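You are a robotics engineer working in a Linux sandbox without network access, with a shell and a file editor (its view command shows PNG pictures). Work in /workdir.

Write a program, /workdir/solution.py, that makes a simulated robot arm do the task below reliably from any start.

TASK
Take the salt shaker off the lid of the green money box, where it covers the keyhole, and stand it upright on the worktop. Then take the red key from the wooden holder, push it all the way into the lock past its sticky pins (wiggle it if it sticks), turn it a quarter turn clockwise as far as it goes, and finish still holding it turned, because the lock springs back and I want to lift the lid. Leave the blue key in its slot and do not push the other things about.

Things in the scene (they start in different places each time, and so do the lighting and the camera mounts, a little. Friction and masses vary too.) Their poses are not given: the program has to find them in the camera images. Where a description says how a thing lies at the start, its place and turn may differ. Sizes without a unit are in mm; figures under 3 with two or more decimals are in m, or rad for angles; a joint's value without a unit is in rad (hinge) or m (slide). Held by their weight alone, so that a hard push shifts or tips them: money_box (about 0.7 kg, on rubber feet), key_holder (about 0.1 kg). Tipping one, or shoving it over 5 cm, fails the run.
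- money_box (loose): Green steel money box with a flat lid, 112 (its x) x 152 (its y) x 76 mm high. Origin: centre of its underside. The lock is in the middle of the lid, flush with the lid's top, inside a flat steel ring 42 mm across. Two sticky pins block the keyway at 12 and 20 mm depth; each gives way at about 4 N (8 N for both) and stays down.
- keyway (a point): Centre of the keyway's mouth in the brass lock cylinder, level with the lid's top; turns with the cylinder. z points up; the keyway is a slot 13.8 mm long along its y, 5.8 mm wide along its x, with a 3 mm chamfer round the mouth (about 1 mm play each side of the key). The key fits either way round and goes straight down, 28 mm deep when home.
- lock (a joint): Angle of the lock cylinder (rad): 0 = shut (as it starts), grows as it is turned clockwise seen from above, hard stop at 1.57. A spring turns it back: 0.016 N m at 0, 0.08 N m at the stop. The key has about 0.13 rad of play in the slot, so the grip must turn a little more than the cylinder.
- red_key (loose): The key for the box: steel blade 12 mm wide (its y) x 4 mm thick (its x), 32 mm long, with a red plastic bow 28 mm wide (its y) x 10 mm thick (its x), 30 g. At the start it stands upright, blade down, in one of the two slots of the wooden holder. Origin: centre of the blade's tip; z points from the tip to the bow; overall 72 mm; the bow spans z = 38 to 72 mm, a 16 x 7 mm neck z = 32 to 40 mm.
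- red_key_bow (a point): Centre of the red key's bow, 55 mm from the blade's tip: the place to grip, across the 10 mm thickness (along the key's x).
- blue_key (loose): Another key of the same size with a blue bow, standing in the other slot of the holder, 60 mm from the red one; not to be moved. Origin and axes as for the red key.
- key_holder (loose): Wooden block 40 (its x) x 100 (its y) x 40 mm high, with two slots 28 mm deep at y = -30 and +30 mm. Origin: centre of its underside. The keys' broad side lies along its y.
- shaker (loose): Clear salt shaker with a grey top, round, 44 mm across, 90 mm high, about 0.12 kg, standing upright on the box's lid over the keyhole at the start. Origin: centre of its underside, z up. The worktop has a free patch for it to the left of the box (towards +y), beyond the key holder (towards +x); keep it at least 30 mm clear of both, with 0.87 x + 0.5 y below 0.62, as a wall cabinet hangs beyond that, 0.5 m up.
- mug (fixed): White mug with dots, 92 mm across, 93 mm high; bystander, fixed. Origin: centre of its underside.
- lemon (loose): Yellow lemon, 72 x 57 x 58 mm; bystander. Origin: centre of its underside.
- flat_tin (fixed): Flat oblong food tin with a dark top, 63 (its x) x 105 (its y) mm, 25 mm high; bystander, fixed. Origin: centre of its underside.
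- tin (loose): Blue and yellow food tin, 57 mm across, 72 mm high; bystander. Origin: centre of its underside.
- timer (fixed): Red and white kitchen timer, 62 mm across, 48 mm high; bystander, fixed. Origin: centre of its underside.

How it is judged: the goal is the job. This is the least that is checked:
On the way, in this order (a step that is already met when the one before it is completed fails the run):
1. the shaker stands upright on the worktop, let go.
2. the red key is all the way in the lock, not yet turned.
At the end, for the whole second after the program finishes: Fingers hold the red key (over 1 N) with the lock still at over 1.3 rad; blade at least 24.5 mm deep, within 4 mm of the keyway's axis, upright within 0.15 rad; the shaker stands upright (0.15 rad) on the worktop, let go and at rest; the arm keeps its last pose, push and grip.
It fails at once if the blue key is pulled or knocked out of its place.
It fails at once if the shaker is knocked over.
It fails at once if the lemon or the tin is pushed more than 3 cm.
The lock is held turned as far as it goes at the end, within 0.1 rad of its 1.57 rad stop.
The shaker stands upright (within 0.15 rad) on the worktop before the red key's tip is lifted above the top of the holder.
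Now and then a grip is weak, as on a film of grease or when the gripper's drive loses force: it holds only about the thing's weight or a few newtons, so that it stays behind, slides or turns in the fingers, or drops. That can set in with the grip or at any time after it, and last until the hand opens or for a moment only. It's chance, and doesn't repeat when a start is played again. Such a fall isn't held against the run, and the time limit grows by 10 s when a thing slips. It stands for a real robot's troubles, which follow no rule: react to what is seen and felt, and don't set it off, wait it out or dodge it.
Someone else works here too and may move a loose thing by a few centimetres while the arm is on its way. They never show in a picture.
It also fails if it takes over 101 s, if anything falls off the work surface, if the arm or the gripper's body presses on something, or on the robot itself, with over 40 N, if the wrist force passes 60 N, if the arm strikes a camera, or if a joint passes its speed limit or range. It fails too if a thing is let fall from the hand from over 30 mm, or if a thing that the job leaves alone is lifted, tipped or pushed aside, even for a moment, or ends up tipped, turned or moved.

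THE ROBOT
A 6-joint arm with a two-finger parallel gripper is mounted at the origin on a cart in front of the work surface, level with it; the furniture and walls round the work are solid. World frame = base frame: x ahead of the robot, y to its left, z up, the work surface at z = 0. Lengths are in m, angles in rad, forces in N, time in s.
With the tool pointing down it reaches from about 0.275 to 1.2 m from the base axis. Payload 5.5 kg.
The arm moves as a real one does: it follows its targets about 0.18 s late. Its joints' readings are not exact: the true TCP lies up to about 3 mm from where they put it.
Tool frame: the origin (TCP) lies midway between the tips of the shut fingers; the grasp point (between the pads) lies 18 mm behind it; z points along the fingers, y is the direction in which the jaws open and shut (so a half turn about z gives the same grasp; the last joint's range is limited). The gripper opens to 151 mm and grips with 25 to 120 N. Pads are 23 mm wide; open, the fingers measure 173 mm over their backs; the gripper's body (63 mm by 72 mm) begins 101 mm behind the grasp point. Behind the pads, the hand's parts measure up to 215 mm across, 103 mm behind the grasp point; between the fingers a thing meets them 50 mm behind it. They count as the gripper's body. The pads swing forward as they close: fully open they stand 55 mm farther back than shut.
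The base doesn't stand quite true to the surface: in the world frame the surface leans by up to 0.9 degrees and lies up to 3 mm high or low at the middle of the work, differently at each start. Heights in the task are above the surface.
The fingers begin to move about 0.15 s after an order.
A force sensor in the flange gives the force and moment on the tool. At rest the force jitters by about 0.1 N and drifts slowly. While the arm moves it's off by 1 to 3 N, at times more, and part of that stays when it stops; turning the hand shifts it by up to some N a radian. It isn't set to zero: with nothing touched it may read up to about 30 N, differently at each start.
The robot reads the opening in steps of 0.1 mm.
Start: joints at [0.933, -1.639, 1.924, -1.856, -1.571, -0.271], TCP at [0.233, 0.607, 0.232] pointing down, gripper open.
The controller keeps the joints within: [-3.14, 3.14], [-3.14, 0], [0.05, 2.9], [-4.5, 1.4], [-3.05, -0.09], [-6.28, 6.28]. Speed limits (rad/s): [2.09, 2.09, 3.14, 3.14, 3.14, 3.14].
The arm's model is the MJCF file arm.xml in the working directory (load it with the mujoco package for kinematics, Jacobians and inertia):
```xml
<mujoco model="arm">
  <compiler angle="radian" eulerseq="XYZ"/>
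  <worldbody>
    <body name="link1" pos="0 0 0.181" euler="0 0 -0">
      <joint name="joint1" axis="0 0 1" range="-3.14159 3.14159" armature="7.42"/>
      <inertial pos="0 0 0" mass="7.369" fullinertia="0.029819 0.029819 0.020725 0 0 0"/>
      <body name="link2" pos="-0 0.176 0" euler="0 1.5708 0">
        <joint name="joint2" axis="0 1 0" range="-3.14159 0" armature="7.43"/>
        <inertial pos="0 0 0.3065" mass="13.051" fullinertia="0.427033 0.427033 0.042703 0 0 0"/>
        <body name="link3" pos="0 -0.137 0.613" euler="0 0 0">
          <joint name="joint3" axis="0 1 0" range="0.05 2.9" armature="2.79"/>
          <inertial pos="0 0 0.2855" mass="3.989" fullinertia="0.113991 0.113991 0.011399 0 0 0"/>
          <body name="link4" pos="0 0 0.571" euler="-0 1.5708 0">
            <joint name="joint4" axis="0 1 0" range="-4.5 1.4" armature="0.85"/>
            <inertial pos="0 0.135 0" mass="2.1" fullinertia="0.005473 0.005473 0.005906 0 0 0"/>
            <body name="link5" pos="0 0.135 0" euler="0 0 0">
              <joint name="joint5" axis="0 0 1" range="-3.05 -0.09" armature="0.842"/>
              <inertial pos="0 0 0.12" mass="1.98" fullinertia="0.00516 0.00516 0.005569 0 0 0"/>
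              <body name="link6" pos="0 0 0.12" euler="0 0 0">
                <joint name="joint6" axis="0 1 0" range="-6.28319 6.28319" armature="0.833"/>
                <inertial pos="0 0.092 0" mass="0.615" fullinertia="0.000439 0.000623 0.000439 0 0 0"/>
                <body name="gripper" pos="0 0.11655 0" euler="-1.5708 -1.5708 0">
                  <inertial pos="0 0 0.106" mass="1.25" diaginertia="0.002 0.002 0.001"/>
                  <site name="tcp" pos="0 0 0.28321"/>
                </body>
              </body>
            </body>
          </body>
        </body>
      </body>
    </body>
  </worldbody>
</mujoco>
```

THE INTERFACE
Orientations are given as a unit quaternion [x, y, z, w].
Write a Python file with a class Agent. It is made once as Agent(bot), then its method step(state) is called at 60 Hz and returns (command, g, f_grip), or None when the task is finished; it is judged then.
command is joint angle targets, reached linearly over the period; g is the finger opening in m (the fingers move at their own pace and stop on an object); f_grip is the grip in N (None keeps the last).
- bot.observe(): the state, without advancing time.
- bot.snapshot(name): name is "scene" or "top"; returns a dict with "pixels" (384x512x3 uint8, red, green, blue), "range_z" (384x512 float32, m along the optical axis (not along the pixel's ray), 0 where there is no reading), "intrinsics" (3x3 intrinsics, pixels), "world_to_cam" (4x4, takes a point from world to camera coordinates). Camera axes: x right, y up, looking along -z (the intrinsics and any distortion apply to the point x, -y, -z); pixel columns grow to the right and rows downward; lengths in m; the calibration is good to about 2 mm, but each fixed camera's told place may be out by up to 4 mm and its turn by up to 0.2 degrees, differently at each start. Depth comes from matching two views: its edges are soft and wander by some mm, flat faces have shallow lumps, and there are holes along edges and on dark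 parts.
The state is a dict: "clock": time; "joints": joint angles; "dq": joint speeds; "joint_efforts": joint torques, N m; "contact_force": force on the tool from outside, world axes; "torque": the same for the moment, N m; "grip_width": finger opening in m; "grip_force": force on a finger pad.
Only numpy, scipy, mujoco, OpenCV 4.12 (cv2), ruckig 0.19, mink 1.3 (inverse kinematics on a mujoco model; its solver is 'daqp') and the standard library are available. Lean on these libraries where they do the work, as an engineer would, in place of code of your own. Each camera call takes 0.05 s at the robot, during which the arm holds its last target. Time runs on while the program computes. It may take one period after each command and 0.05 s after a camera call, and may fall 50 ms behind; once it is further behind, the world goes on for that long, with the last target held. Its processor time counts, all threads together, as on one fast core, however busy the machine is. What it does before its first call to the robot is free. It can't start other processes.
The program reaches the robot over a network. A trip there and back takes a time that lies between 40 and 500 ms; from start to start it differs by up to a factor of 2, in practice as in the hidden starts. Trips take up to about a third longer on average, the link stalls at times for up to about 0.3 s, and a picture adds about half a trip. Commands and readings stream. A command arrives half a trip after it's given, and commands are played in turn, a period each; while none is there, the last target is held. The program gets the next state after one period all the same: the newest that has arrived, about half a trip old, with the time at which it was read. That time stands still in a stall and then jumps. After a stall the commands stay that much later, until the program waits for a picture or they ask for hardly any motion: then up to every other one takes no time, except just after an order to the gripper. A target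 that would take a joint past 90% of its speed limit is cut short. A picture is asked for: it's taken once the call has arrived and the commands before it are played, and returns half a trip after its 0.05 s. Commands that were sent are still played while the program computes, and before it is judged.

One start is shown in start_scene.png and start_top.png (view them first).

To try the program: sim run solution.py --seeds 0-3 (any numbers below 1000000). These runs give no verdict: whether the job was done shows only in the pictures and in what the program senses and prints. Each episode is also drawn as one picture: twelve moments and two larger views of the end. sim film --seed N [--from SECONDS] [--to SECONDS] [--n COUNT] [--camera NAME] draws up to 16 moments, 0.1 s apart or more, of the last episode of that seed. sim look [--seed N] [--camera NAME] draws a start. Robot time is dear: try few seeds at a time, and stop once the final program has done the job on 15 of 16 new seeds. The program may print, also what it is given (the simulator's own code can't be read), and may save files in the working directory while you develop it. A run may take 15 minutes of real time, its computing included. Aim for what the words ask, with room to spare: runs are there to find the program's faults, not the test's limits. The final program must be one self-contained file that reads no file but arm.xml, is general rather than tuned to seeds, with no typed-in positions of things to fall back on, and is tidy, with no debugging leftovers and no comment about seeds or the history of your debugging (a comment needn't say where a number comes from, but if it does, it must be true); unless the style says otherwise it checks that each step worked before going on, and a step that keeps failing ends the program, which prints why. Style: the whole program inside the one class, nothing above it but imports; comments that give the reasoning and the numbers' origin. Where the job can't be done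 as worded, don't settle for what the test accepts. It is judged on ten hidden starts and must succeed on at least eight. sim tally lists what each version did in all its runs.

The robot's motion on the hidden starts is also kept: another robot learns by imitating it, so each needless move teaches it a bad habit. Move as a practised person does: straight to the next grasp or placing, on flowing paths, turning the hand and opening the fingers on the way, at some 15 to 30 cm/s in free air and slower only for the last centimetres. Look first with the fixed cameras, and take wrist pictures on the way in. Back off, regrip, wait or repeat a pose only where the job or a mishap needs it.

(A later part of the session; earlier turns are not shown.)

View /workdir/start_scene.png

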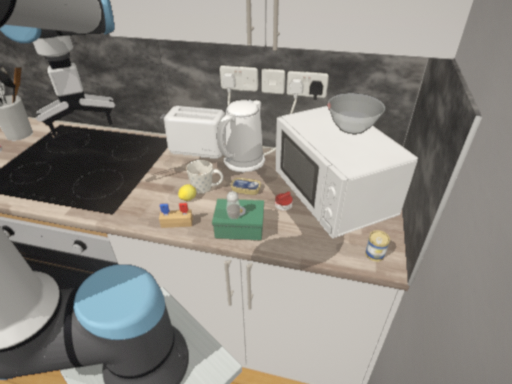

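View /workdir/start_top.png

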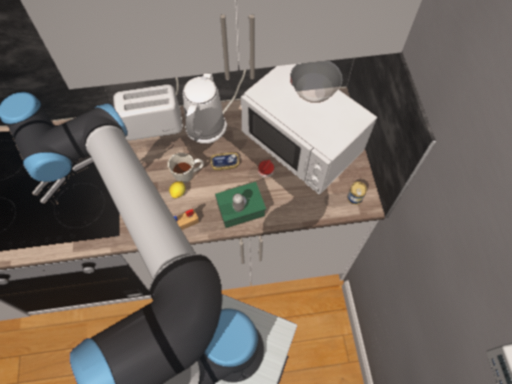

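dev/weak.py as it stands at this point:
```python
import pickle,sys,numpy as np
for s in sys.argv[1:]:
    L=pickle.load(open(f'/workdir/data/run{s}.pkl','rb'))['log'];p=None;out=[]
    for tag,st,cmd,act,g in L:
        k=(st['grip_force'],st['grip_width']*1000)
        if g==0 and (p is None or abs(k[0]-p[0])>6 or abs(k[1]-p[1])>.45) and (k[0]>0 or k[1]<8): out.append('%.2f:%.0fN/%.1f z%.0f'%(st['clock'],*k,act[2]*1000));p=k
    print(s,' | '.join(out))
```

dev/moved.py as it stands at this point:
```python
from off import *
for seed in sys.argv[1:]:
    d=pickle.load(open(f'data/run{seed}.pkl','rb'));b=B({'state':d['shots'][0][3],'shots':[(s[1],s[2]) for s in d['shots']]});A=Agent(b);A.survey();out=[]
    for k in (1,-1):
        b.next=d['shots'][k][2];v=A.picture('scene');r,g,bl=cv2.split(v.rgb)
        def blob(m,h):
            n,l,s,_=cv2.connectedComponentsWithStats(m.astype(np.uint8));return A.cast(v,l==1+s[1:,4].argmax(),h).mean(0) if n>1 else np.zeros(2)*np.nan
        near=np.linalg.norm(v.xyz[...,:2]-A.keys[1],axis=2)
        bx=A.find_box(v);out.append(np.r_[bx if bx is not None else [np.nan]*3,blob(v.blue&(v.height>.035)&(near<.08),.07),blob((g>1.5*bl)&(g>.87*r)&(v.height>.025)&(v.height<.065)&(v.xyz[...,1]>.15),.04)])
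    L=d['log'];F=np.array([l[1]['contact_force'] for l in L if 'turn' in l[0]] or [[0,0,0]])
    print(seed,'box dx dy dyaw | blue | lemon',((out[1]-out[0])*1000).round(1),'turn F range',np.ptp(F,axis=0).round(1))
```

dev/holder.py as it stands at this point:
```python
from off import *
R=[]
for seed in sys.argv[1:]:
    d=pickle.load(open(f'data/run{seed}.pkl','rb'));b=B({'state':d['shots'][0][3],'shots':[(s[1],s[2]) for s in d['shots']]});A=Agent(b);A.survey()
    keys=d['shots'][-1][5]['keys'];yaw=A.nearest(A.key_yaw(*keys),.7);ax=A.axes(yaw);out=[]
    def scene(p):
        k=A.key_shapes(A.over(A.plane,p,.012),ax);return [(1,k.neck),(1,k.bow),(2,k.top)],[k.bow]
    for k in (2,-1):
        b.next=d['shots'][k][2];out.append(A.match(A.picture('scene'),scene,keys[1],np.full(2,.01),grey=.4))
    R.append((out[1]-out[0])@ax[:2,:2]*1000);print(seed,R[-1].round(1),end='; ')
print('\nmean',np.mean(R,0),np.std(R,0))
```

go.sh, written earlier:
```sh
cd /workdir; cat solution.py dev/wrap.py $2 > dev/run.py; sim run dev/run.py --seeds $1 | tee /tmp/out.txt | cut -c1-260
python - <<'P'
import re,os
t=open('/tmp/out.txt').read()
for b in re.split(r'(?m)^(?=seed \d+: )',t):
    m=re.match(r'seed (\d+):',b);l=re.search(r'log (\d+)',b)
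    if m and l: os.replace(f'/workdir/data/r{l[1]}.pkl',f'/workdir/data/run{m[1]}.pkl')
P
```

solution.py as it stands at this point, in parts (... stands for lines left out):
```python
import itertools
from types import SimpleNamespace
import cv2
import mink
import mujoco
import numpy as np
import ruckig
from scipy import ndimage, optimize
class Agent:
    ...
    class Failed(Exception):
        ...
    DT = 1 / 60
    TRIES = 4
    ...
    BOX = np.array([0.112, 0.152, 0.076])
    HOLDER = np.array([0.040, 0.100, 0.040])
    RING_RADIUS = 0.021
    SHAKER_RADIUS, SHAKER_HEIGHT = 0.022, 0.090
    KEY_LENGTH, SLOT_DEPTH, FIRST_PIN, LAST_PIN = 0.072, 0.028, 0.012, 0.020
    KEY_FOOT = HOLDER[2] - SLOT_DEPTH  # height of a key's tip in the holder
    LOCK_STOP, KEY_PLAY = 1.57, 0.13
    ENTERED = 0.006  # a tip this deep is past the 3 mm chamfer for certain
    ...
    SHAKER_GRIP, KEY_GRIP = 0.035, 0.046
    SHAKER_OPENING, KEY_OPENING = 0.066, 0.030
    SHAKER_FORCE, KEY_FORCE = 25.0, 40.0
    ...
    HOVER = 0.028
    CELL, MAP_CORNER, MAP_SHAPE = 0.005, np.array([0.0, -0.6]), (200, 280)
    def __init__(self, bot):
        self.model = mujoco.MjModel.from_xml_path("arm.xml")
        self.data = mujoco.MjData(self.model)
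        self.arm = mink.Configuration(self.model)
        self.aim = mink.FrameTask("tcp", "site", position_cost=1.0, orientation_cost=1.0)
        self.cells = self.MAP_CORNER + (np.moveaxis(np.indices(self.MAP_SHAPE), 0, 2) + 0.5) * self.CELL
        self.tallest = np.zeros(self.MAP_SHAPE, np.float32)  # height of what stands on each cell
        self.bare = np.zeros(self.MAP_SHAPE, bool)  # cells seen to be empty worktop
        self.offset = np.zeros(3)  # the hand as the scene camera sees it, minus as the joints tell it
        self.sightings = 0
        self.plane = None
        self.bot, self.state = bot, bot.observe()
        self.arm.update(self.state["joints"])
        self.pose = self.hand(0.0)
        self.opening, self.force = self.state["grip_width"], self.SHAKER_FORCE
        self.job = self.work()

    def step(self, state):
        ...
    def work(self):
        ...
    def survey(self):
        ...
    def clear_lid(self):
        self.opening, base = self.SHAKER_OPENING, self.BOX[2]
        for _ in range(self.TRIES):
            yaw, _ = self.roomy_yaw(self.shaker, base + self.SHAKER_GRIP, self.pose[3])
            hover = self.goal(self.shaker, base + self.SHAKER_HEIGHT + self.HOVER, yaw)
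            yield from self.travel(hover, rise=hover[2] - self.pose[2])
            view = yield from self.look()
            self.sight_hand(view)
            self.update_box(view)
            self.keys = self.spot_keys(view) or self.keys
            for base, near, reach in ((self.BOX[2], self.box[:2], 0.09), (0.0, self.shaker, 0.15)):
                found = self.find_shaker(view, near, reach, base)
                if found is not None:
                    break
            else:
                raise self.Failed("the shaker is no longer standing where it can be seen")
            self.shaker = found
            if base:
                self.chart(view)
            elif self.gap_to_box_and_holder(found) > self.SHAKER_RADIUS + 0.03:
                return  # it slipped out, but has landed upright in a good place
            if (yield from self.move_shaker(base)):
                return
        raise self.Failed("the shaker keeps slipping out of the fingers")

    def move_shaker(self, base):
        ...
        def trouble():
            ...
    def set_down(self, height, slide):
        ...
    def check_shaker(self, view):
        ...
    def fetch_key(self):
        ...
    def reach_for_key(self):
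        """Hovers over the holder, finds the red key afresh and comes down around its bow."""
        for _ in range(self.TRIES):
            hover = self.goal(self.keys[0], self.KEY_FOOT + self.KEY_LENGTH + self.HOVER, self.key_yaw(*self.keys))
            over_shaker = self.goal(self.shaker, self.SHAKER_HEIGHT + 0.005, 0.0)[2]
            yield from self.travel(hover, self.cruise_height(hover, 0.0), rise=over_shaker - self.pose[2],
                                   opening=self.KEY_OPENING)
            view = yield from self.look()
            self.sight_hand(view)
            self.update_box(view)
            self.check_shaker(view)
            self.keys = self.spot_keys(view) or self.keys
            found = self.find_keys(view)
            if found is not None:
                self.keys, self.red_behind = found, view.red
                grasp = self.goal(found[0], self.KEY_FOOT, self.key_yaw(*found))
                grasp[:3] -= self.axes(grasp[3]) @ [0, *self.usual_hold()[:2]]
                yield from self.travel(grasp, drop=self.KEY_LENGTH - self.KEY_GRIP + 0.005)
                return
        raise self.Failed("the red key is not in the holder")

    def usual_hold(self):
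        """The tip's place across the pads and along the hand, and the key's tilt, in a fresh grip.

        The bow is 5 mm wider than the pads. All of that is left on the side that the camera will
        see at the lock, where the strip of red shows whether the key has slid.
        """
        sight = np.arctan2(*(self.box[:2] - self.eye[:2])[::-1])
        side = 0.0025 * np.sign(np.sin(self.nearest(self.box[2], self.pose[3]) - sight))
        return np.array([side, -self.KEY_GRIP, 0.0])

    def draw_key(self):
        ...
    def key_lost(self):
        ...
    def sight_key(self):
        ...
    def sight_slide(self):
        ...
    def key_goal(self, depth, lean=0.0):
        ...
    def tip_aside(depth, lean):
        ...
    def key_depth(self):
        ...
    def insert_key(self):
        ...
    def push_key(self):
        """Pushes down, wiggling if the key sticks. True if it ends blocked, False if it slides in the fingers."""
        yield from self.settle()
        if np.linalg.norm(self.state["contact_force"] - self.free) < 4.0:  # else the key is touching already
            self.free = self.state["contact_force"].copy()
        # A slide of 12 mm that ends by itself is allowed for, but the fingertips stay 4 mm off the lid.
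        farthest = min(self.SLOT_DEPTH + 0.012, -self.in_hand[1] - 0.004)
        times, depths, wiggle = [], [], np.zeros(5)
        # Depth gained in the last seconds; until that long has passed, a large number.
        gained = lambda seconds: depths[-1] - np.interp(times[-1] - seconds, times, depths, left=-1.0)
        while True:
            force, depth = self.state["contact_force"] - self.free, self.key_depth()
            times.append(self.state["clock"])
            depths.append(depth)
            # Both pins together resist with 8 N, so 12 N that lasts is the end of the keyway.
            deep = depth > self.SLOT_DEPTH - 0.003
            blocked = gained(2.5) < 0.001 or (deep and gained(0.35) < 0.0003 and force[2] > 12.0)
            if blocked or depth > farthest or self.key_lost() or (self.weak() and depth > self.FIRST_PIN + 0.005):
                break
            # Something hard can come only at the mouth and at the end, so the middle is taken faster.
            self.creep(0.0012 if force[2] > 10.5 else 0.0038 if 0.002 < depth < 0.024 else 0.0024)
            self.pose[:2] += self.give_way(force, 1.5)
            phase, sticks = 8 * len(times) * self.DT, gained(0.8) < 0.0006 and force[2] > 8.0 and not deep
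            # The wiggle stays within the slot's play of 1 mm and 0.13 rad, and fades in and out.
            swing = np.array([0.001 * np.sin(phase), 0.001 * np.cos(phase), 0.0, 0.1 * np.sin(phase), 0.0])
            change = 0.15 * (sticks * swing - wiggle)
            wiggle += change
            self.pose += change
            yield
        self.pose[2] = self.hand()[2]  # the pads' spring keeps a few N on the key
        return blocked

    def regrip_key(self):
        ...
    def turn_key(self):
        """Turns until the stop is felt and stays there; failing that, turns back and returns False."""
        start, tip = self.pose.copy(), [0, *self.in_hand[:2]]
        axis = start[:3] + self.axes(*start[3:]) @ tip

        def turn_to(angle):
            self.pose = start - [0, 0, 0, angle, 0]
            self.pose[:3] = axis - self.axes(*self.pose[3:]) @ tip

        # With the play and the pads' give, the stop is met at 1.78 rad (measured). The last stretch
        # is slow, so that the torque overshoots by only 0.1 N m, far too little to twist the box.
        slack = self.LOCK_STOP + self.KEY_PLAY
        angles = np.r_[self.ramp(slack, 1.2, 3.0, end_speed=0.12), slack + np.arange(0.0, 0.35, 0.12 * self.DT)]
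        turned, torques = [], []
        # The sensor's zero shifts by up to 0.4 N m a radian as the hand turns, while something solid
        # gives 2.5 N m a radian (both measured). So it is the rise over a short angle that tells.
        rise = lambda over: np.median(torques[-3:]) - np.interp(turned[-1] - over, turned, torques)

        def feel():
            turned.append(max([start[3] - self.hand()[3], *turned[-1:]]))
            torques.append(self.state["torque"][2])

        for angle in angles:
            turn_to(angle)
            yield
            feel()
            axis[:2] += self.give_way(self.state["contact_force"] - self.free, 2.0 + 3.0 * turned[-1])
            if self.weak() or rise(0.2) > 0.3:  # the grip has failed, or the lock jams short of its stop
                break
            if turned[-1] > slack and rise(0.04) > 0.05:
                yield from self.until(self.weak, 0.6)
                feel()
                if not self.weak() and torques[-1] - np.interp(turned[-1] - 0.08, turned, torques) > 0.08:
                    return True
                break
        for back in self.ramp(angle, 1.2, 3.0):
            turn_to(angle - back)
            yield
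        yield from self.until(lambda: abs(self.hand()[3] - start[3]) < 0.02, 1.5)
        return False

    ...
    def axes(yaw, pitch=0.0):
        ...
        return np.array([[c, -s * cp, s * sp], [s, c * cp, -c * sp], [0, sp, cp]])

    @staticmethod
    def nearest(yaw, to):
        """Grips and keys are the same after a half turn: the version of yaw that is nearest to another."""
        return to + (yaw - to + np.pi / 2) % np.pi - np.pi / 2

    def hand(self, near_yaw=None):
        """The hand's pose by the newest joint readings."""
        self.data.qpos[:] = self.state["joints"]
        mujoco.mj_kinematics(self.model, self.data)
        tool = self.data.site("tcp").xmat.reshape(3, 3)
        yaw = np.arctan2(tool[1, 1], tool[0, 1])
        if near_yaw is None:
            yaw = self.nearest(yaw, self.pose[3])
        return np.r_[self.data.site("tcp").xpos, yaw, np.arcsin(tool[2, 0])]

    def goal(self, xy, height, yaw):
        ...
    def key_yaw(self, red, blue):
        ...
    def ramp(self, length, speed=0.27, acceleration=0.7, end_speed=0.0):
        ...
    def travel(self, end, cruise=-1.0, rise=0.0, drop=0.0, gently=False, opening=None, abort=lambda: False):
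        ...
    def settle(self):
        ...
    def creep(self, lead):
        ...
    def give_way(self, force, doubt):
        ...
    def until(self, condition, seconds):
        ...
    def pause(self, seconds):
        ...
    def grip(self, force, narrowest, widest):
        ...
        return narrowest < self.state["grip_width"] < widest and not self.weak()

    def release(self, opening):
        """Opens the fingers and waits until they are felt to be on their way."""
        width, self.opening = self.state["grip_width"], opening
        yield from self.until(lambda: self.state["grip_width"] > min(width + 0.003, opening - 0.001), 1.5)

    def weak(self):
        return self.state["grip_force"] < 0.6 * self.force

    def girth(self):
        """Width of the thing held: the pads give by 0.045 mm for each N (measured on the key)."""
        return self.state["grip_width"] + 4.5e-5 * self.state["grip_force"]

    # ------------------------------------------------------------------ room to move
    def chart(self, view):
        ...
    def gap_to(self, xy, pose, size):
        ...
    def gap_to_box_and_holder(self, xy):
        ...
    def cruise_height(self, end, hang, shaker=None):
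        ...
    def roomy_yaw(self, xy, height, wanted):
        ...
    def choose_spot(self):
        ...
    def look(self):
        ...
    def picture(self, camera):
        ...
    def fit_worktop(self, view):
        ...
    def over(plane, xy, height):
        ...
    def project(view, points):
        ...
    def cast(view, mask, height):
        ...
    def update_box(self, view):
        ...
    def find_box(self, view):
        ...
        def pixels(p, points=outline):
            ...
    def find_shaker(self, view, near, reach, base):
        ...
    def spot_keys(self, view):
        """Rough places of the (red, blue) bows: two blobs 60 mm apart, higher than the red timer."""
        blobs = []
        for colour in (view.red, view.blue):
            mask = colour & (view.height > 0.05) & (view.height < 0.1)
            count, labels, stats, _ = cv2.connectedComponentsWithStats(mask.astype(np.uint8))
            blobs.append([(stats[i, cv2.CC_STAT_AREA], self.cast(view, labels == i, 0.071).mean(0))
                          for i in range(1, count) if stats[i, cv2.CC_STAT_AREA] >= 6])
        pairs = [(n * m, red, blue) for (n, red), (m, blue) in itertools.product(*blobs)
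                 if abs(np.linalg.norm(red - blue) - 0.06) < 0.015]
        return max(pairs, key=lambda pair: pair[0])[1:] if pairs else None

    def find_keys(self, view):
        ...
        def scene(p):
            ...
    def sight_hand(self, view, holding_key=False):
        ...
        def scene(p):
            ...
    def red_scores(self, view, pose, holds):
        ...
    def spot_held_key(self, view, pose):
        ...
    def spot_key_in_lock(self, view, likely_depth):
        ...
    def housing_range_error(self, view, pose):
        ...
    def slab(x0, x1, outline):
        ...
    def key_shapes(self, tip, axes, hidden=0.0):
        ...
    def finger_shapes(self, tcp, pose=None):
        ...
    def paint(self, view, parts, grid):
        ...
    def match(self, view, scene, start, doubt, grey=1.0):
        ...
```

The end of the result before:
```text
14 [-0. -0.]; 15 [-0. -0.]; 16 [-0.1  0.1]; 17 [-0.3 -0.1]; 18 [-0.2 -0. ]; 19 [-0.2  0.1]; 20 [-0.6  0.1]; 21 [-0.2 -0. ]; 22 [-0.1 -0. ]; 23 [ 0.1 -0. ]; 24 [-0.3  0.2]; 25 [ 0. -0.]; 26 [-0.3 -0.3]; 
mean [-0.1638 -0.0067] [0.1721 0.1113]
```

```bash
cd /workdir; python - <<'E'
s=open('solution.py').read()
def rep(a,b):
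    global s
    assert s.count(a)==1,a
    s=s.replace(a,b)
rep('''        self.sightings = 0
        self.plane = None
''','''        self.sightings = 0
        self.plane = self.eye = None  # the worktop as the scene camera sees it, and that camera's place
        self.box = self.shaker = self.keys = None  # (x, y, yaw), (x, y), (red, blue), all as it sees them
        self.in_hand = None  # the key's hold: its tip's place across the pads and along the hand, and its tilt
        self.red_behind = None  # red pixels before the key is carried among them
        self.free = None  # the force reading with nothing touched
''')
rep("        self.pose = self.hand(0.0)\n","        self.pose = np.zeros(5)  # the hand's target\n        self.pose = self.hand()\n")
rep("def hand(self, near_yaw=None):","def hand(self):")
rep('''        yaw = np.arctan2(tool[1, 1], tool[0, 1])
        if near_yaw is None:
            yaw = self.nearest(yaw, self.pose[3])
''','''        yaw = np.unwrap([self.pose[3], np.arctan2(tool[1, 1], tool[0, 1])])[1]
''')
rep('''"""The tip's place across the pads and along the hand, and the key's tilt, in a fresh grip.''','''"""How the key is to sit in a fresh grip.''')
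rep('''            self.keys = self.spot_keys(view) or self.keys
            found = self.find_keys(view)
            if found is not None:
                self.keys, self.red_behind = found, view.red
                grasp =''','''            expected, found = self.keys[0], self.find_keys(view)
            self.keys = found or self.spot_keys(view) or self.keys
            # A key that has been moved may be half hidden by the fingers, and is worth a second look.
            if found and np.linalg.norm(found[0] - expected) < 0.018:
                self.red_behind = view.red
                grasp =''')
rep("labels == i, 0.071)","labels == i, 0.068)")
rep("0.0038 if 0.002 < depth < 0.024 else 0.0024","0.0046 if 0.002 < depth < 0.023 else 0.0027")
rep('''                yield from self.until(self.weak, 0.6)
                feel()
                if not self.weak() and torques[-1] - np.interp(turned[-1] - 0.08, turned, torques) > 0.08:
                    return True
                break
''','''                for _ in range(round(0.6 / self.DT)):  # the arm catches up; the torque must last
                    yield
                    feel()
                if not self.weak() and rise(0.08) > 0.08:
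                    return True
''')
rep("shifts by up to 0.4 N m a radian","shifts by up to 0.5 N m a radian")
open('solution.py','w').write(s)
E
cat solution.py | sed -n 1,470p; awk 'length>120' solution.py
```

```text
import itertools
from types import SimpleNamespace

import cv2
import mink
import mujoco
import numpy as np
import ruckig
from scipy import ndimage, optimize


class Agent:
    """Clears the shaker off the money box, fetches the red key, pushes it home and holds it turned.

    The job is one generator that yields once per control period. A hand pose is (x, y, z, yaw, pitch):
    the TCP, the compass direction of the jaws' axis, and a lean about that axis (0 = straight down).

    The keyway forgives 4 mm, less than the camera's and the arm's errors together. So at each hover
    one picture measures both the target and the hand, and only their difference is used. That is
    always the scene camera, because the arm hides the work from the top one.
    """

    class Failed(Exception):
        """A step that cannot be made to work; ends the program."""

    DT = 1 / 60
    TRIES = 4

    # Sizes from the task, in m.
    BOX = np.array([0.112, 0.152, 0.076])
    HOLDER = np.array([0.040, 0.100, 0.040])
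    RING_RADIUS = 0.021
    SHAKER_RADIUS, SHAKER_HEIGHT = 0.022, 0.090
    KEY_LENGTH, SLOT_DEPTH, FIRST_PIN, LAST_PIN = 0.072, 0.028, 0.012, 0.020
    KEY_FOOT = HOLDER[2] - SLOT_DEPTH  # height of a key's tip in the holder
    LOCK_STOP, KEY_PLAY = 1.57, 0.13
    ENTERED = 0.006  # a tip this deep is past the 3 mm chamfer for certain

    # Height of the fingertips above the thing's own underside or tip. The shaker's top then stays
    # short of the palm (68 mm); the pads cover the bow's centre and leave the neck in view.
    SHAKER_GRIP, KEY_GRIP = 0.035, 0.046
    SHAKER_OPENING, KEY_OPENING = 0.066, 0.030
    SHAKER_FORCE, KEY_FORCE = 25.0, 40.0
    # The fingertips hover this far above a thing, so that the near finger does not hide it.
    HOVER = 0.028

    CELL, MAP_CORNER, MAP_SHAPE = 0.005, np.array([0.0, -0.6]), (200, 280)

    def __init__(self, bot):
        self.model = mujoco.MjModel.from_xml_path("arm.xml")
        self.data = mujoco.MjData(self.model)
        self.arm = mink.Configuration(self.model)
        self.aim = mink.FrameTask("tcp", "site", position_cost=1.0, orientation_cost=1.0)
        self.cells = self.MAP_CORNER + (np.moveaxis(np.indices(self.MAP_SHAPE), 0, 2) + 0.5) * self.CELL
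        self.tallest = np.zeros(self.MAP_SHAPE, np.float32)  # height of what stands on each cell
        self.bare = np.zeros(self.MAP_SHAPE, bool)  # cells seen to be empty worktop
        self.offset = np.zeros(3)  # the hand as the scene camera sees it, minus as the joints tell it
        self.sightings = 0
        self.plane = self.eye = None  # the worktop as the scene camera sees it, and that camera's place
        self.box = self.shaker = self.keys = None  # (x, y, yaw), (x, y), (red, blue), all as it sees them
        self.in_hand = None  # the key's hold: its tip's place across the pads and along the hand, and its tilt
        self.red_behind = None  # red pixels before the key is carried among them
        self.free = None  # the force reading with nothing touched
        self.bot, self.state = bot, bot.observe()
        self.arm.update(self.state["joints"])
        self.pose = np.zeros(5)  # the hand's target
        self.pose = self.hand()
        self.opening, self.force = self.state["grip_width"], self.SHAKER_FORCE
        self.job = self.work()

    def step(self, state):
        self.state = state
        try:
            next(self.job)
        except StopIteration:
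            return None
        except self.Failed as why:
            print(f"Giving up: {why}")
            return None
        tool = self.axes(*self.pose[3:]) @ np.array([[0, 1, 0], [1, 0, 0], [0, 0, -1.0]])
        self.aim.set_target(mink.SE3.from_rotation_and_translation(mink.SO3.from_matrix(tool), self.pose[:3]))
        for _ in range(2):
            self.arm.integrate_inplace(mink.solve_ik(self.arm, [self.aim], 1.0, "daqp", 1e-9), 1.0)
        return self.arm.q.copy(), self.opening, self.force

    # ------------------------------------------------------------------ the job

    def work(self):
        self.survey()
        yield from self.clear_lid()
        yield from self.fetch_key()
        for _ in range(self.TRIES):
            yield from self.insert_key()
            if (yield from self.turn_key()):
                print("Done: the key is home and held against the lock's stop.")
                return
            yield from self.regrip_key()
        raise self.Failed("the lock cannot be held turned to its stop")

    def survey(self):
        """Finds everything from the start pose, where both cameras have a clear view."""
        top, scene = self.picture("top"), self.picture("scene")
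        self.update_box(scene)
        self.shaker = self.find_shaker(scene, self.box[:2], 0.09, self.BOX[2])
        self.keys = self.spot_keys(scene) or self.spot_keys(top)
        if self.shaker is None or self.keys is None:
            raise self.Failed("the shaker or the two keys are not to be seen")
        self.chart(top)
        self.chart(scene)

    # ------------------------------------------------------------------ the shaker

    def clear_lid(self):
        self.opening, base = self.SHAKER_OPENING, self.BOX[2]
        for _ in range(self.TRIES):
            yaw, _ = self.roomy_yaw(self.shaker, base + self.SHAKER_GRIP, self.pose[3])
            hover = self.goal(self.shaker, base + self.SHAKER_HEIGHT + self.HOVER, yaw)
            yield from self.travel(hover, rise=hover[2] - self.pose[2])
            view = yield from self.look()
            self.sight_hand(view)
            self.update_box(view)
            self.keys = self.spot_keys(view) or self.keys
            for base, near, reach in ((self.BOX[2], self.box[:2], 0.09), (0.0, self.shaker, 0.15)):
                found = self.find_shaker(view, near, reach, base)
                if found is not None:
                    break
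            else:
                raise self.Failed("the shaker is no longer standing where it can be seen")
            self.shaker = found
            if base:
                self.chart(view)
            elif self.gap_to_box_and_holder(found) > self.SHAKER_RADIUS + 0.03:
                return  # it slipped out, but has landed upright in a good place
            if (yield from self.move_shaker(base)):
                return
        raise self.Failed("the shaker keeps slipping out of the fingers")

    def move_shaker(self, base):
        """Grips the shaker, carries it to a free place and lets go; False if it did not get there."""
        spot, spot_yaw = self.choose_spot()
        yaw, _ = self.roomy_yaw(self.shaker, base + self.SHAKER_GRIP, self.pose[3])
        start = self.goal(self.shaker, base + self.SHAKER_GRIP, yaw)
        yield from self.travel(start, drop=self.SHAKER_HEIGHT - self.SHAKER_GRIP)
        if not (yield from self.grip(self.SHAKER_FORCE, 0.034, 0.046)):
            yield from self.release(self.SHAKER_OPENING)
            return False
        # Above the grip the shaker narrows by 0.25 mm for each mm (measured), so the opening gauges a slide.
        girth = self.girth()
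        slide = lambda: max(girth - self.girth(), 0.0) / 0.25
        lost = lambda: self.state["grip_width"] < 0.02
        end = self.goal(spot, self.SHAKER_GRIP, self.nearest(spot_yaw, yaw))
        within = lambda pose, gap: np.linalg.norm(self.pose[:2] - pose[:2]) < gap

        def trouble():
            """In mid-air it is best to carry on; over either end a slipping shaker is set down."""
            if within(start, 0.002):
                return slide() > 0.003 or self.weak()
            return lost() or (slide() > 0.003 and within(end, 0.01))

        yield from self.travel(end + [0, 0, 0.0025, 0, 0], self.cruise_height(end, self.SHAKER_GRIP),
                               rise=0.02, drop=0.05, gently=True, abort=trouble)
        arrived = not lost() and not within(start, 0.02)
        if not lost():
            yield from self.set_down(end[2] if arrived else start[2], slide())
        self.shaker = self.pose[:2] + self.offset[:2]
        yield from self.release(self.SHAKER_OPENING - 0.004)
        return arrived

    def set_down(self, height, slide):
        """Lowers the shaker, gripped at this TCP height and slid this far since, until it stands."""
        above = height + 1.3 * slide + 0.0025  # the slide is known to about 30 %
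        if self.pose[2] > above + 0.001:
            yield from self.travel(np.r_[self.pose[:2], above, self.pose[3:]])
        yield from self.settle()
        free = self.state["contact_force"][2]
        # 3 N is well above the sensor's error when creeping. A weak grip never builds it: it slides.
        while self.state["contact_force"][2] - free < 3.0 and self.pose[2] > height + 0.7 * slide - 0.007:
            self.creep(0.0014)
            yield
        self.pose[2] = self.hand()[2]

    def check_shaker(self, view):
        """Confirms that the shaker stands on the worktop (unless the hand hides it) and maps it."""
        found = self.find_shaker(view, self.shaker, 0.07, 0.0)
        if found is None:
            cap = self.over(self.plane, self.shaker, self.SHAKER_HEIGHT - 0.015)
            u, v = self.project(view, cap).round().astype(int)
            if 0 < np.median(view.depth[v - 1:v + 2, u - 1:u + 2]) and view.height[v - 1:v + 2, u - 1:u + 2].max() < 0.05:
                raise self.Failed("the shaker has not stayed upright")
        else:
            self.shaker = found

    # ------------------------------------------------------------------ the key

    def fetch_key(self):
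        """Ends with the key held 25 mm over the lock, and its place in the fingers measured."""
        for _ in range(self.TRIES):
            yield from self.reach_for_key()
            if (yield from self.draw_key()):
                yield from self.sight_key()
                return
            yield from self.release(self.KEY_OPENING)
        raise self.Failed("the red key keeps slipping out of the fingers")

    def reach_for_key(self):
        """Hovers over the holder, finds the red key afresh and comes down around its bow."""
        for _ in range(self.TRIES):
            hover = self.goal(self.keys[0], self.KEY_FOOT + self.KEY_LENGTH + self.HOVER, self.key_yaw(*self.keys))
            over_shaker = self.goal(self.shaker, self.SHAKER_HEIGHT + 0.005, 0.0)[2]
            yield from self.travel(hover, self.cruise_height(hover, 0.0), rise=over_shaker - self.pose[2],
                                   opening=self.KEY_OPENING)
            view = yield from self.look()
            self.sight_hand(view)
            self.update_box(view)
            self.check_shaker(view)
            expected, found = self.keys[0], self.find_keys(view)
            self.keys = found or self.spot_keys(view) or self.keys
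            # A key that has been moved may be half hidden by the fingers, and is worth a second look.
            if found and np.linalg.norm(found[0] - expected) < 0.018:
                self.red_behind = view.red
                grasp = self.goal(found[0], self.KEY_FOOT, self.key_yaw(*found))
                grasp[:3] -= self.axes(grasp[3]) @ [0, *self.usual_hold()[:2]]
                yield from self.travel(grasp, drop=self.KEY_LENGTH - self.KEY_GRIP + 0.005)
                return
        raise self.Failed("the red key is not in the holder")

    def usual_hold(self):
        """How the key is to sit in a fresh grip.

        The bow is 5 mm wider than the pads. All of that is left on the side that the camera will
        see at the lock, where the strip of red shows whether the key has slid.
        """
        sight = np.arctan2(*(self.box[:2] - self.eye[:2])[::-1])
        side = 0.0025 * np.sign(np.sin(self.nearest(self.box[2], self.pose[3]) - sight))
        return np.array([side, -self.KEY_GRIP, 0.0])

    def draw_key(self):
        """Grips the key, draws it and carries it over the lock; False if it got away."""
        start = self.pose.copy()
        end = self.goal(self.box[:2], self.BOX[2] + self.KEY_GRIP + 0.025, self.nearest(self.box[2], start[3]))
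        # Going straight up by the slot's depth plus the length of bow in the pads frees the blade
        # even if the key slides, so the holder is never dragged.
        rise = self.SLOT_DEPTH + self.KEY_LENGTH - self.KEY_GRIP + 0.008
        # Braking takes up to 13 mm, so a grip felt to be weak within 15 mm leaves the blade in its slot.
        trouble = lambda: self.key_lost() or (self.weak() and self.pose[2] - start[2] < 0.015)
        for _ in range(self.TRIES):
            self.in_hand = self.usual_hold()
            if (yield from self.grip(self.KEY_FORCE, 0.006, 0.012)):
                cruise = self.cruise_height(end, self.KEY_GRIP + 0.005, self.shaker)
                if (yield from self.travel(end, cruise, rise=rise, abort=trouble)):
                    return not self.key_lost()
            if self.key_lost():
                break
            yield from self.travel(start + [0, 0, 0.001, 0, 0])
            yield from self.release(0.018)
        return False

    def key_lost(self):
        return self.state["grip_width"] < 0.004

    def sight_key(self):
        view = yield from self.look()
        if self.key_lost():
            raise self.Failed("the red key has dropped at the lock")
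        self.update_box(view)
        self.sight_hand(view, holding_key=True)
        self.free = self.state["contact_force"].copy()  # the sensor's zero for the work in the lock

    def sight_slide(self):
        """Measures only how far the key has slid along the fingers: in the lock, little else of it shows."""
        view = yield from self.look()
        if self.key_lost():
            raise self.Failed("the red key has dropped at the lock")
        side, slide = np.mgrid[-0.004:0.0041:0.001, -0.008:0.0401:0.001].reshape(2, -1)
        scores = self.red_scores(view, self.hand(), self.in_hand + np.c_[side, slide, 0 * side])
        self.in_hand[1] += slide[np.argmax(scores - 200 * abs(side) - 30 * abs(slide))]

    def key_goal(self, depth, lean=0.0):
        """The hand pose that has the key, held as self.in_hand says, this deep in the lock."""
        pose = self.goal(self.box[:2], self.BOX[2] - depth, self.nearest(self.box[2], self.pose[3]))
        pose[4] = lean - self.in_hand[2]
        pose[:3] += self.axes(pose[3])[:, 1] * self.tip_aside(depth, lean)
        pose[:3] -= self.axes(*pose[3:]) @ [0, *self.in_hand[:2]]
        return pose

    @staticmethod
    def tip_aside(depth, lean):
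        """A leaning key crosses the lock's axis midway between the chamfer's foot and its tip."""
        return (depth - 0.003) / 2 * np.tan(lean)

    def key_depth(self):
        """How deep the tip is in the lock, provided that the key has not slid since it was seen."""
        hand = self.hand()
        return self.goal(self.box[:2], self.BOX[2], 0.0)[2] - hand[2] - self.axes(*hand[3:])[2] @ [0, *self.in_hand[:2]]

    def insert_key(self):
        """Gets the key home. Any push that does not end as expected is checked with a picture."""
        # After a miss, the next tries start a chamfer's width to either side of where the slot is seen.
        nudges = iter([0.0, 0.0, -0.003, 0.003, -0.006, 0.006])
        for _ in range(2 * self.TRIES):
            if self.key_depth() < self.ENTERED:
                mouth = self.key_goal(-0.003)
                mouth[:3] += next(nudges, 0.0) * self.axes(mouth[3])[:, 0]
                yield from self.travel(mouth, drop=0.004)
            blocked = yield from self.push_key()
            if not blocked or abs(self.key_depth() - self.SLOT_DEPTH) > 0.003:
                yield from self.sight_slide()
            depth = self.key_depth()
            if depth < self.ENTERED:
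                yield from self.travel(self.pose + [0, 0, depth + 0.025, 0, 0])
                yield from self.sight_key()
            elif not blocked or abs(self.in_hand[2]) > 0.12:  # turning a leaning hand would swing the wrist wide
                yield from self.regrip_key()
            elif depth > self.LAST_PIN + 0.002:  # past the pins only the keyway's end can block it
                return
            else:  # jammed: ease off, straighten it as it is now seen to sit, and push again
                yield from self.travel(self.key_goal(depth - 0.003))
        raise self.Failed("the key cannot be pushed all the way into the lock")

    def push_key(self):
        """Pushes down, wiggling if the key sticks. True if it ends blocked, False if it slides in the fingers."""
        yield from self.settle()
        if np.linalg.norm(self.state["contact_force"] - self.free) < 4.0:  # else the key is touching already
            self.free = self.state["contact_force"].copy()
        # A slide of 12 mm that ends by itself is allowed for, but the fingertips stay 4 mm off the lid.
        farthest = min(self.SLOT_DEPTH + 0.012, -self.in_hand[1] - 0.004)
        times, depths, wiggle = [], [], np.zeros(5)
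        # Depth gained in the last seconds; until that long has passed, a large number.
        gained = lambda seconds: depths[-1] - np.interp(times[-1] - seconds, times, depths, left=-1.0)
        while True:
            force, depth = self.state["contact_force"] - self.free, self.key_depth()
            times.append(self.state["clock"])
            depths.append(depth)
            # Both pins together resist with 8 N, so 12 N that lasts is the end of the keyway.
            deep = depth > self.SLOT_DEPTH - 0.003
            blocked = gained(2.5) < 0.001 or (deep and gained(0.35) < 0.0003 and force[2] > 12.0)
            if blocked or depth > farthest or self.key_lost() or (self.weak() and depth > self.FIRST_PIN + 0.005):
                break
            # Something hard can come only at the mouth and at the end, so the middle is taken faster.
            self.creep(0.0012 if force[2] > 10.5 else 0.0046 if 0.002 < depth < 0.023 else 0.0027)
            self.pose[:2] += self.give_way(force, 1.5)
            phase, sticks = 8 * len(times) * self.DT, gained(0.8) < 0.0006 and force[2] > 8.0 and not deep
            # The wiggle stays within the slot's play of 1 mm and 0.13 rad, and fades in and out.
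            swing = np.array([0.001 * np.sin(phase), 0.001 * np.cos(phase), 0.0, 0.1 * np.sin(phase), 0.0])
            change = 0.15 * (sticks * swing - wiggle)
            wiggle += change
            self.pose += change
            yield
        self.pose[2] = self.hand()[2]  # the pads' spring keeps a few N on the key
        return blocked

    def regrip_key(self):
        """Takes a fresh grip on the key in the lock.

        Let go on the first pin, it leans over by about 0.3 rad along the slot. So the fingers rise
        just parted, which bares the bow but still guides it, and then close on it as it leans.
        """
        depth = np.clip(self.key_depth(), self.FIRST_PIN, self.SLOT_DEPTH)
        for _ in range(self.TRIES):
            yield from self.release(0.015)
            self.in_hand = self.usual_hold()
            yield from self.travel(self.key_goal(depth - 0.012))
            view = yield from self.look()
            depth, lean = self.spot_key_in_lock(view, depth)
            yield from self.travel(self.key_goal(depth, lean))
            if (yield from self.grip(self.KEY_FORCE, 0.006, 0.012)):
                yield from self.travel(self.key_goal(depth - 0.001))
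                if not self.weak():
                    return
            if self.key_lost():
                break
        raise self.Failed("the key cannot be gripped again in the lock")

    def turn_key(self):
        """Turns until the stop is felt and stays there; failing that, turns back and returns False."""
        start, tip = self.pose.copy(), [0, *self.in_hand[:2]]
        axis = start[:3] + self.axes(*start[3:]) @ tip

        def turn_to(angle):
            self.pose = start - [0, 0, 0, angle, 0]
            self.pose[:3] = axis - self.axes(*self.pose[3:]) @ tip

        # With the play and the pads' give, the stop is met at 1.78 rad (measured). The last stretch
        # is slow, so that the torque overshoots by only 0.1 N m, far too little to twist the box.
        slack = self.LOCK_STOP + self.KEY_PLAY
        angles = np.r_[self.ramp(slack, 1.2, 3.0, end_speed=0.12), slack + np.arange(0.0, 0.35, 0.12 * self.DT)]
        turned, torques = [], []
        # The sensor's zero shifts by up to 0.5 N m a radian as the hand turns, while something solid
        # gives 2.5 N m a radian (both measured). So it is the rise over a short angle that tells.
        rise = lambda over: np.median(torques[-3:]) - np.interp(turned[-1] - over, turned, torques)

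        def feel():
            turned.append(max([start[3] - self.hand()[3], *turned[-1:]]))
            torques.append(self.state["torque"][2])

        for angle in angles:
            turn_to(angle)
            yield
            feel()
            axis[:2] += self.give_way(self.state["contact_force"] - self.free, 2.0 + 3.0 * turned[-1])
            if self.weak() or rise(0.2) > 0.3:  # the grip has failed, or the lock jams short of its stop
                break
            if turned[-1] > slack and rise(0.04) > 0.05:
                for _ in range(round(0.6 / self.DT)):  # the arm catches up; the torque must last
                    yield
                    feel()
                if not self.weak() and rise(0.08) > 0.08:
                    return True
        for back in self.ramp(angle, 1.2, 3.0):
            turn_to(angle - back)
            yield
        yield from self.until(lambda: abs(self.hand()[3] - start[3]) < 0.02, 1.5)
        return False

    # ------------------------------------------------------------------ moving

    @staticmethod
    def axes(yaw, pitch=0.0):
        """Columns: the jaws' axis, the direction across the pads, and up along the hand."""
        c, s, cp, sp = np.cos(yaw), np.sin(yaw), np.cos(pitch), np.sin(pitch)
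        return np.array([[c, -s * cp, s * sp], [s, c * cp, -c * sp], [0, sp, cp]])

    @staticmethod
    def nearest(yaw, to):
        """Grips and keys are the same after a half turn: the version of yaw that is nearest to another."""
        return to + (yaw - to + np.pi / 2) % np.pi - np.pi / 2

    def hand(self):
        """The hand's pose by the newest joint readings."""
        self.data.qpos[:] = self.state["joints"]
        mujoco.mj_kinematics(self.model, self.data)
        tool = self.data.site("tcp").xmat.reshape(3, 3)
        yaw = np.unwrap([self.pose[3], np.arctan2(tool[1, 1], tool[0, 1])])[1]
        return np.r_[self.data.site("tcp").xpos, yaw, np.arcsin(tool[2, 0])]

    def goal(self, xy, height, yaw):
        """The pose that puts the TCP at a height over a place seen by the scene camera."""
        return np.r_[self.over(self.plane, xy, height) - self.offset, yaw, 0.0]

    def key_yaw(self, red, blue):
        return self.nearest(np.arctan2(red[0] - blue[0], blue[1] - red[1]), self.pose[3])

    def ramp(self, length, speed=0.27, acceleration=0.7, end_speed=0.0):
        """Distance covered after each period of a jerk-limited move from rest."""
        if length < 1e-5:
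            return np.array([length])
        move, path = ruckig.InputParameter(1), ruckig.Trajectory(1)
        move.target_position, move.target_velocity, move.max_velocity = [length], [end_speed], [speed]
        move.max_acceleration, move.max_jerk = [acceleration], [6 * acceleration]
        ruckig.Ruckig(1).calculate(move, path)
        times = np.minimum(np.arange(self.DT, path.duration + self.DT, self.DT), path.duration)
        return np.array([path.at_time(t)[0][0] for t in times])

    def travel(self, end, cruise=-1.0, rise=0.0, drop=0.0, gently=False, opening=None, abort=lambda: False):
        """One flowing move: up to the cruising height, across, and down, overlapped in time.

        The first `rise` and the last `drop` are straight up and down. `gently` lifts slowly and starts
        across only once the readings show 7 mm of lift, so that a load left behind is not dragged.
        The fingers go to `opening` on the way. If `abort()` comes true, the hand brakes along its
        path and False is returned.
        """
        start = self.pose.copy()
        cruise = max(start[2] + max(rise, 0.0), end[2], cruise)
        across = (end - start) * [1, 1, 0, 1, 1]
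        length = max(np.linalg.norm(across[:2]), 0.2 * abs(across[3:]).max(), 1e-6)  # 0.2 m for a radian
        up = self.ramp(cruise - start[2], acceleration=0.25 if gently else 0.7)
        along, down = self.ramp(length), self.ramp(cruise - end[2])
        if not drop and cruise == start[2] and len(along) > len(down):
            down = along * down[-1] / length  # nothing to clear: a straight line
        # Times are in periods: when the move across starts, and how long after that the descent does.
            if 0 < np.median(view.depth[v - 1:v + 2, u - 1:u + 2]) and view.height[v - 1:v + 2, u - 1:u + 2].max() < 0.05:
                slopes.append(((change[:, :1] * behind + change[:, 1:] @ colours) @ metric * gain * trust ** 0.5).ravel())
```

```bash
cd /workdir; python - <<'E'
s=open('solution.py').read()
def rep(a,b):
    global s
    assert s.count(a)==1,a
    s=s.replace(a,b)
rep('''            yield from self.travel(start + [0, 0, 0.001, 0, 0])
            yield from self.release(0.018)
''','''            print("The grip on the key is weak: gripping it again in the holder.")
            # It may hang lower than it did, so it is let go up to 10 mm early rather than rammed into the slot.
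            yield from self.travel(np.r_[start[:2], min(self.pose[2], start[2] + 0.01), start[3:]])
            yield from self.release(0.018)
            yield from self.travel(start)
''')
rep("the pads cover the bow's centre and leave the neck in view.","the pads cover the bow's centre and clear the lid by 18 mm at the end.")
rep("leans over by about 0.3 rad along the slot. So the fingers rise\n        just parted,","leans over by 0.2 to 0.3 rad along the slot. So the fingers rise\n        just parted,")
rep("# the slide is known to about 30 %","# the slide is only roughly known: 30 % is allowed either way")
rep('''(unless the hand hides it) and maps it."""''','''(unless the hand hides it) and notes where."""''')
rep('''            if 0 < np.median(view.depth[v - 1:v + 2, u - 1:u + 2]) and view.height[v - 1:v + 2, u - 1:u + 2].max() < 0.05:
''','''            if -0.02 < np.median(view.height[v - 1:v + 2, u - 1:u + 2]) < 0.05:  # looking through where its cap was
''')
rep('''                slopes.append(((change[:, :1] * behind + change[:, 1:] @ colours) @ metric * gain * trust ** 0.5).ravel())
''','''                change = change[:, :1] * behind + change[:, 1:] @ colours
                slopes.append((change @ metric * gain * trust ** 0.5).ravel())
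''')
rep('''                return
        raise self.Failed("the shaker keeps''','''                return
            print("The shaker slipped: looking for it again.")
        raise self.Failed("the shaker keeps''')
rep('''                yield from self.travel(self.pose + [0, 0, depth + 0.025, 0, 0])''','''                print("The key missed the keyway: looking again.")
                yield from self.travel(self.pose + [0, 0, depth + 0.025, 0, 0])''')
rep('''        depth = np.clip(self.key_depth(), self.FIRST_PIN, self.SLOT_DEPTH)
''','''        print("The grip on the key is weak or askew: gripping it again in the lock.")
        depth = np.clip(self.key_depth(), self.FIRST_PIN, self.SLOT_DEPTH)
''')
rep('''                print("Done: the key is home and held against the lock's stop.")''','''                turned = self.nearest(self.box[2], self.pose[3] + self.LOCK_STOP) - self.hand()[3]
                print(f"Done: the key is {1000 * self.key_depth():.0f} mm deep and held against the lock's stop, "
                      f"turned {turned:.2f} rad.")''')
rep('''    SHAKER_OPENING, KEY_OPENING = 0.066, 0.030
    SHAKER_FORCE, KEY_FORCE = 25.0, 40.0
''','''    SHAKER_OPENING, KEY_OPENING = 0.066, 0.030  # 10 mm or more to spare on each side
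    SHAKER_FORCE, KEY_FORCE = 25.0, 40.0  # the gripper's least for the shaker; the key has to be pushed
''')
rep('''    CELL, MAP_CORNER''','''    # A map of the surface in front of the robot, 1.0 m by 1.4 m, in 5 mm cells.
    CELL, MAP_CORNER''')
rep('''            axis[:2] += self.give_way(''','''            # The force's zero shifts with the turn as well: 3 N a radian is allowed for.
            axis[:2] += self.give_way(''')
rep('''    def key_lost(self):
''','''    def key_lost(self):
        """The 10 mm bow reads 7 to 10 mm, as the pads give."""
''')
rep('''    def weak(self):
''','''    def weak(self):
        """A sound grip reads close to the force asked for."""
''')
open('solution.py','w').write(s)
E
cat > dev/force.py <<'E'
Wrapped=Agent
class Agent(Wrapped):
    fake=False; n=0; m=0
    def survey(s):
        Wrapped.survey(s); s.a=s.box[0]*3e4; s.d=.03*np.array([np.cos(s.a),np.sin(s.a)]); print('MOVE',s.d); s.shaker=s.shaker+s.d
    def fetch_key(s):
        s.keys=(s.keys[0]+s.d,s.keys[1]+s.d); yield from Wrapped.fetch_key(s)
    def draw_key(s):
        s.box=s.box+[*s.d,0.1]; s.z0=s.pose[2]
        return (yield from Wrapped.draw_key(s))
    def release(s,o):
        s.fake=False; yield from Wrapped.release(s,o)
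    def weak(s):
        if 'draw_key/travel' in s.last and s.n==0 and s.pose[2]>s.z0+.012: s.n=1; s.fake=True
        if 'turn_key' in s.last and s.m==0:
            s.y0=getattr(s,'y0',s.pose[3])
            if s.y0-s.pose[3]>1.0: s.m=1; s.fake=True
        return s.fake or Wrapped.weak(s)
E
bash dev/go.sh 27-29 dev/force.py | grep -v drawn; python dev/weak.py 27 28 29| sed -E 's/[0-9.]+:[01]N[^|]*\| //g'; python dev/moved.py 27 28 29; python dev/holder.py 27 28 29
```

```text
seed 27: ran (5.0 s, 0.06 s of it while the program computed)
  peaks (forces smoothed over 0.04 s; joint_speed as a share of its limit): {'wrist_N': 1.22, 'joint_speed': 0.25}
  printed:
    MOVE [-0.01   -0.0283]
    Traceback (most recent call last):
      File "/workdir/dev/run.py", line 986, in step
        try: r=Base.step(s,st)
               ~~~~~~~~~^^^^^^
      File "/workdir/dev/run.py", line 75, in step
        next(self.job)
        ~~~~^^^^^^^^^^
      File "/workdir/dev/run.py", line 91, in work
        yield from self.clear_lid()
      File "/workdir/dev/run.py", line 123, in clear_lid
        self.sight_hand(view)
        ~~~~~~~~~~~~~~~^^^^^^
      File "/workdir/dev/run.py", line 971, in sight_hand
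        Base.sight_hand(s,v,*a,**k); print('%.1f'%s.state['clock'],'off',s.offset*1000,'box',s.box*1000,'shaker',s.shaker*1000,'red',s.keys[0]*1000,'inhand',getattr(s,'in_hand',0)*1000)
                                                                                                                                                             ~~~~~~~~~~~~~~~~~~~~~~^~~~~
    TypeError: unsupported operand type(s) for *: 'NoneType' and 'int'
    
    log 81970
seed 28: ran (5.41 s, 0.17 s of it while the program computed)
  peaks (forces smoothed over 0.04 s; joint_speed as a share of its limit): {'wrist_N': 1.21, 'joint_speed': 0.25}
  printed:
    MOVE [0.0095 0.0285]
    Traceback (most recent call last):
      File "/workdir/dev/run.py", line 986, in step
        try: r=Base.step(s,st)
               ~~~~~~~~~^^^^^^
      File "/workdir/dev/run.py", line 75, in step
        next(self.job)
        ~~~~^^^^^^^^^^
      File "/workdir/dev/run.py", line 91, in work
        yield from self.clear_lid()
      File "/workdir/dev/run.py", line 123, in clear_lid
        self.sight_hand(view)
        ~~~~~~~~~~~~~~~^^^^^^
      File "/workdir/dev/run.py", line 971, in sight_hand
        Base.sight_hand(s,v,*a,**k); print('%.1f'%s.state['clock'],'off',s.offset*1000,'box',s.box*1000,'shaker',s.shaker*1000,'red',s.keys[0]*1000,'inhand',getattr(s,'in_hand',0)*1000)
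                                                                                                                                                             ~~~~~~~~~~~~~~~~~~~~~~^~~~~
    TypeError: unsupported operand type(s) for *: 'NoneType' and 'int'
    
    log 52333
seed 29: ran (4.78 s, 0.09 s of it while the program computed)
  peaks (forces smoothed over 0.04 s; joint_speed as a share of its limit): {'wrist_N': 1.21, 'joint_speed': 0.24}
  printed:
    MOVE [-0.0266  0.0138]
    Traceback (most recent call last):
      File "/workdir/dev/run.py", line 986, in step
        try: r=Base.step(s,st)
               ~~~~~~~~~^^^^^^
      File "/workdir/dev/run.py", line 75, in step
        next(self.job)
        ~~~~^^^^^^^^^^
      File "/workdir/dev/run.py", line 91, in work
        yield from self.clear_lid()
      File "/workdir/dev/run.py", line 123, in clear_lid
        self.sight_hand(view)
        ~~~~~~~~~~~~~~~^^^^^^
      File "/workdir/dev/run.py", line 971, in sight_hand
        Base.sight_hand(s,v,*a,**k); print('%.1f'%s.state['clock'],'off',s.offset*1000,'box',s.box*1000,'shaker',s.shaker*1000,'red',s.keys[0]*1000,'inhand',getattr(s,'in_hand',0)*1000)
                                                                                                                                                             ~~~~~~~~~~~~~~~~~~~~~~^~~~~
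    TypeError: unsupported operand type(s) for *: 'NoneType' and 'int'
    
    log 69220
3 run
27 
28 
29 
27 box dx dy dyaw | blue | lemon [ 0.6  0.  -3.6  1.1  2.1  0.  -1.3] turn F range [0 0 0]
28 box dx dy dyaw | blue | lemon [ 0.3 -0.1  2.5  0.7  0.3 -0.4  0.2] turn F range [0 0 0]
29 box dx dy dyaw | blue | lemon [ 0.2 -0.1  1.5 -1.1  0.8  2.9  2.1] turn F range [0 0 0]
27 [0. 0.]; 28 [-0.3 -0. ]; 29 [0.2 0.1]; 
mean [-0.0324  0.0386] [0.2017 0.0609]
```

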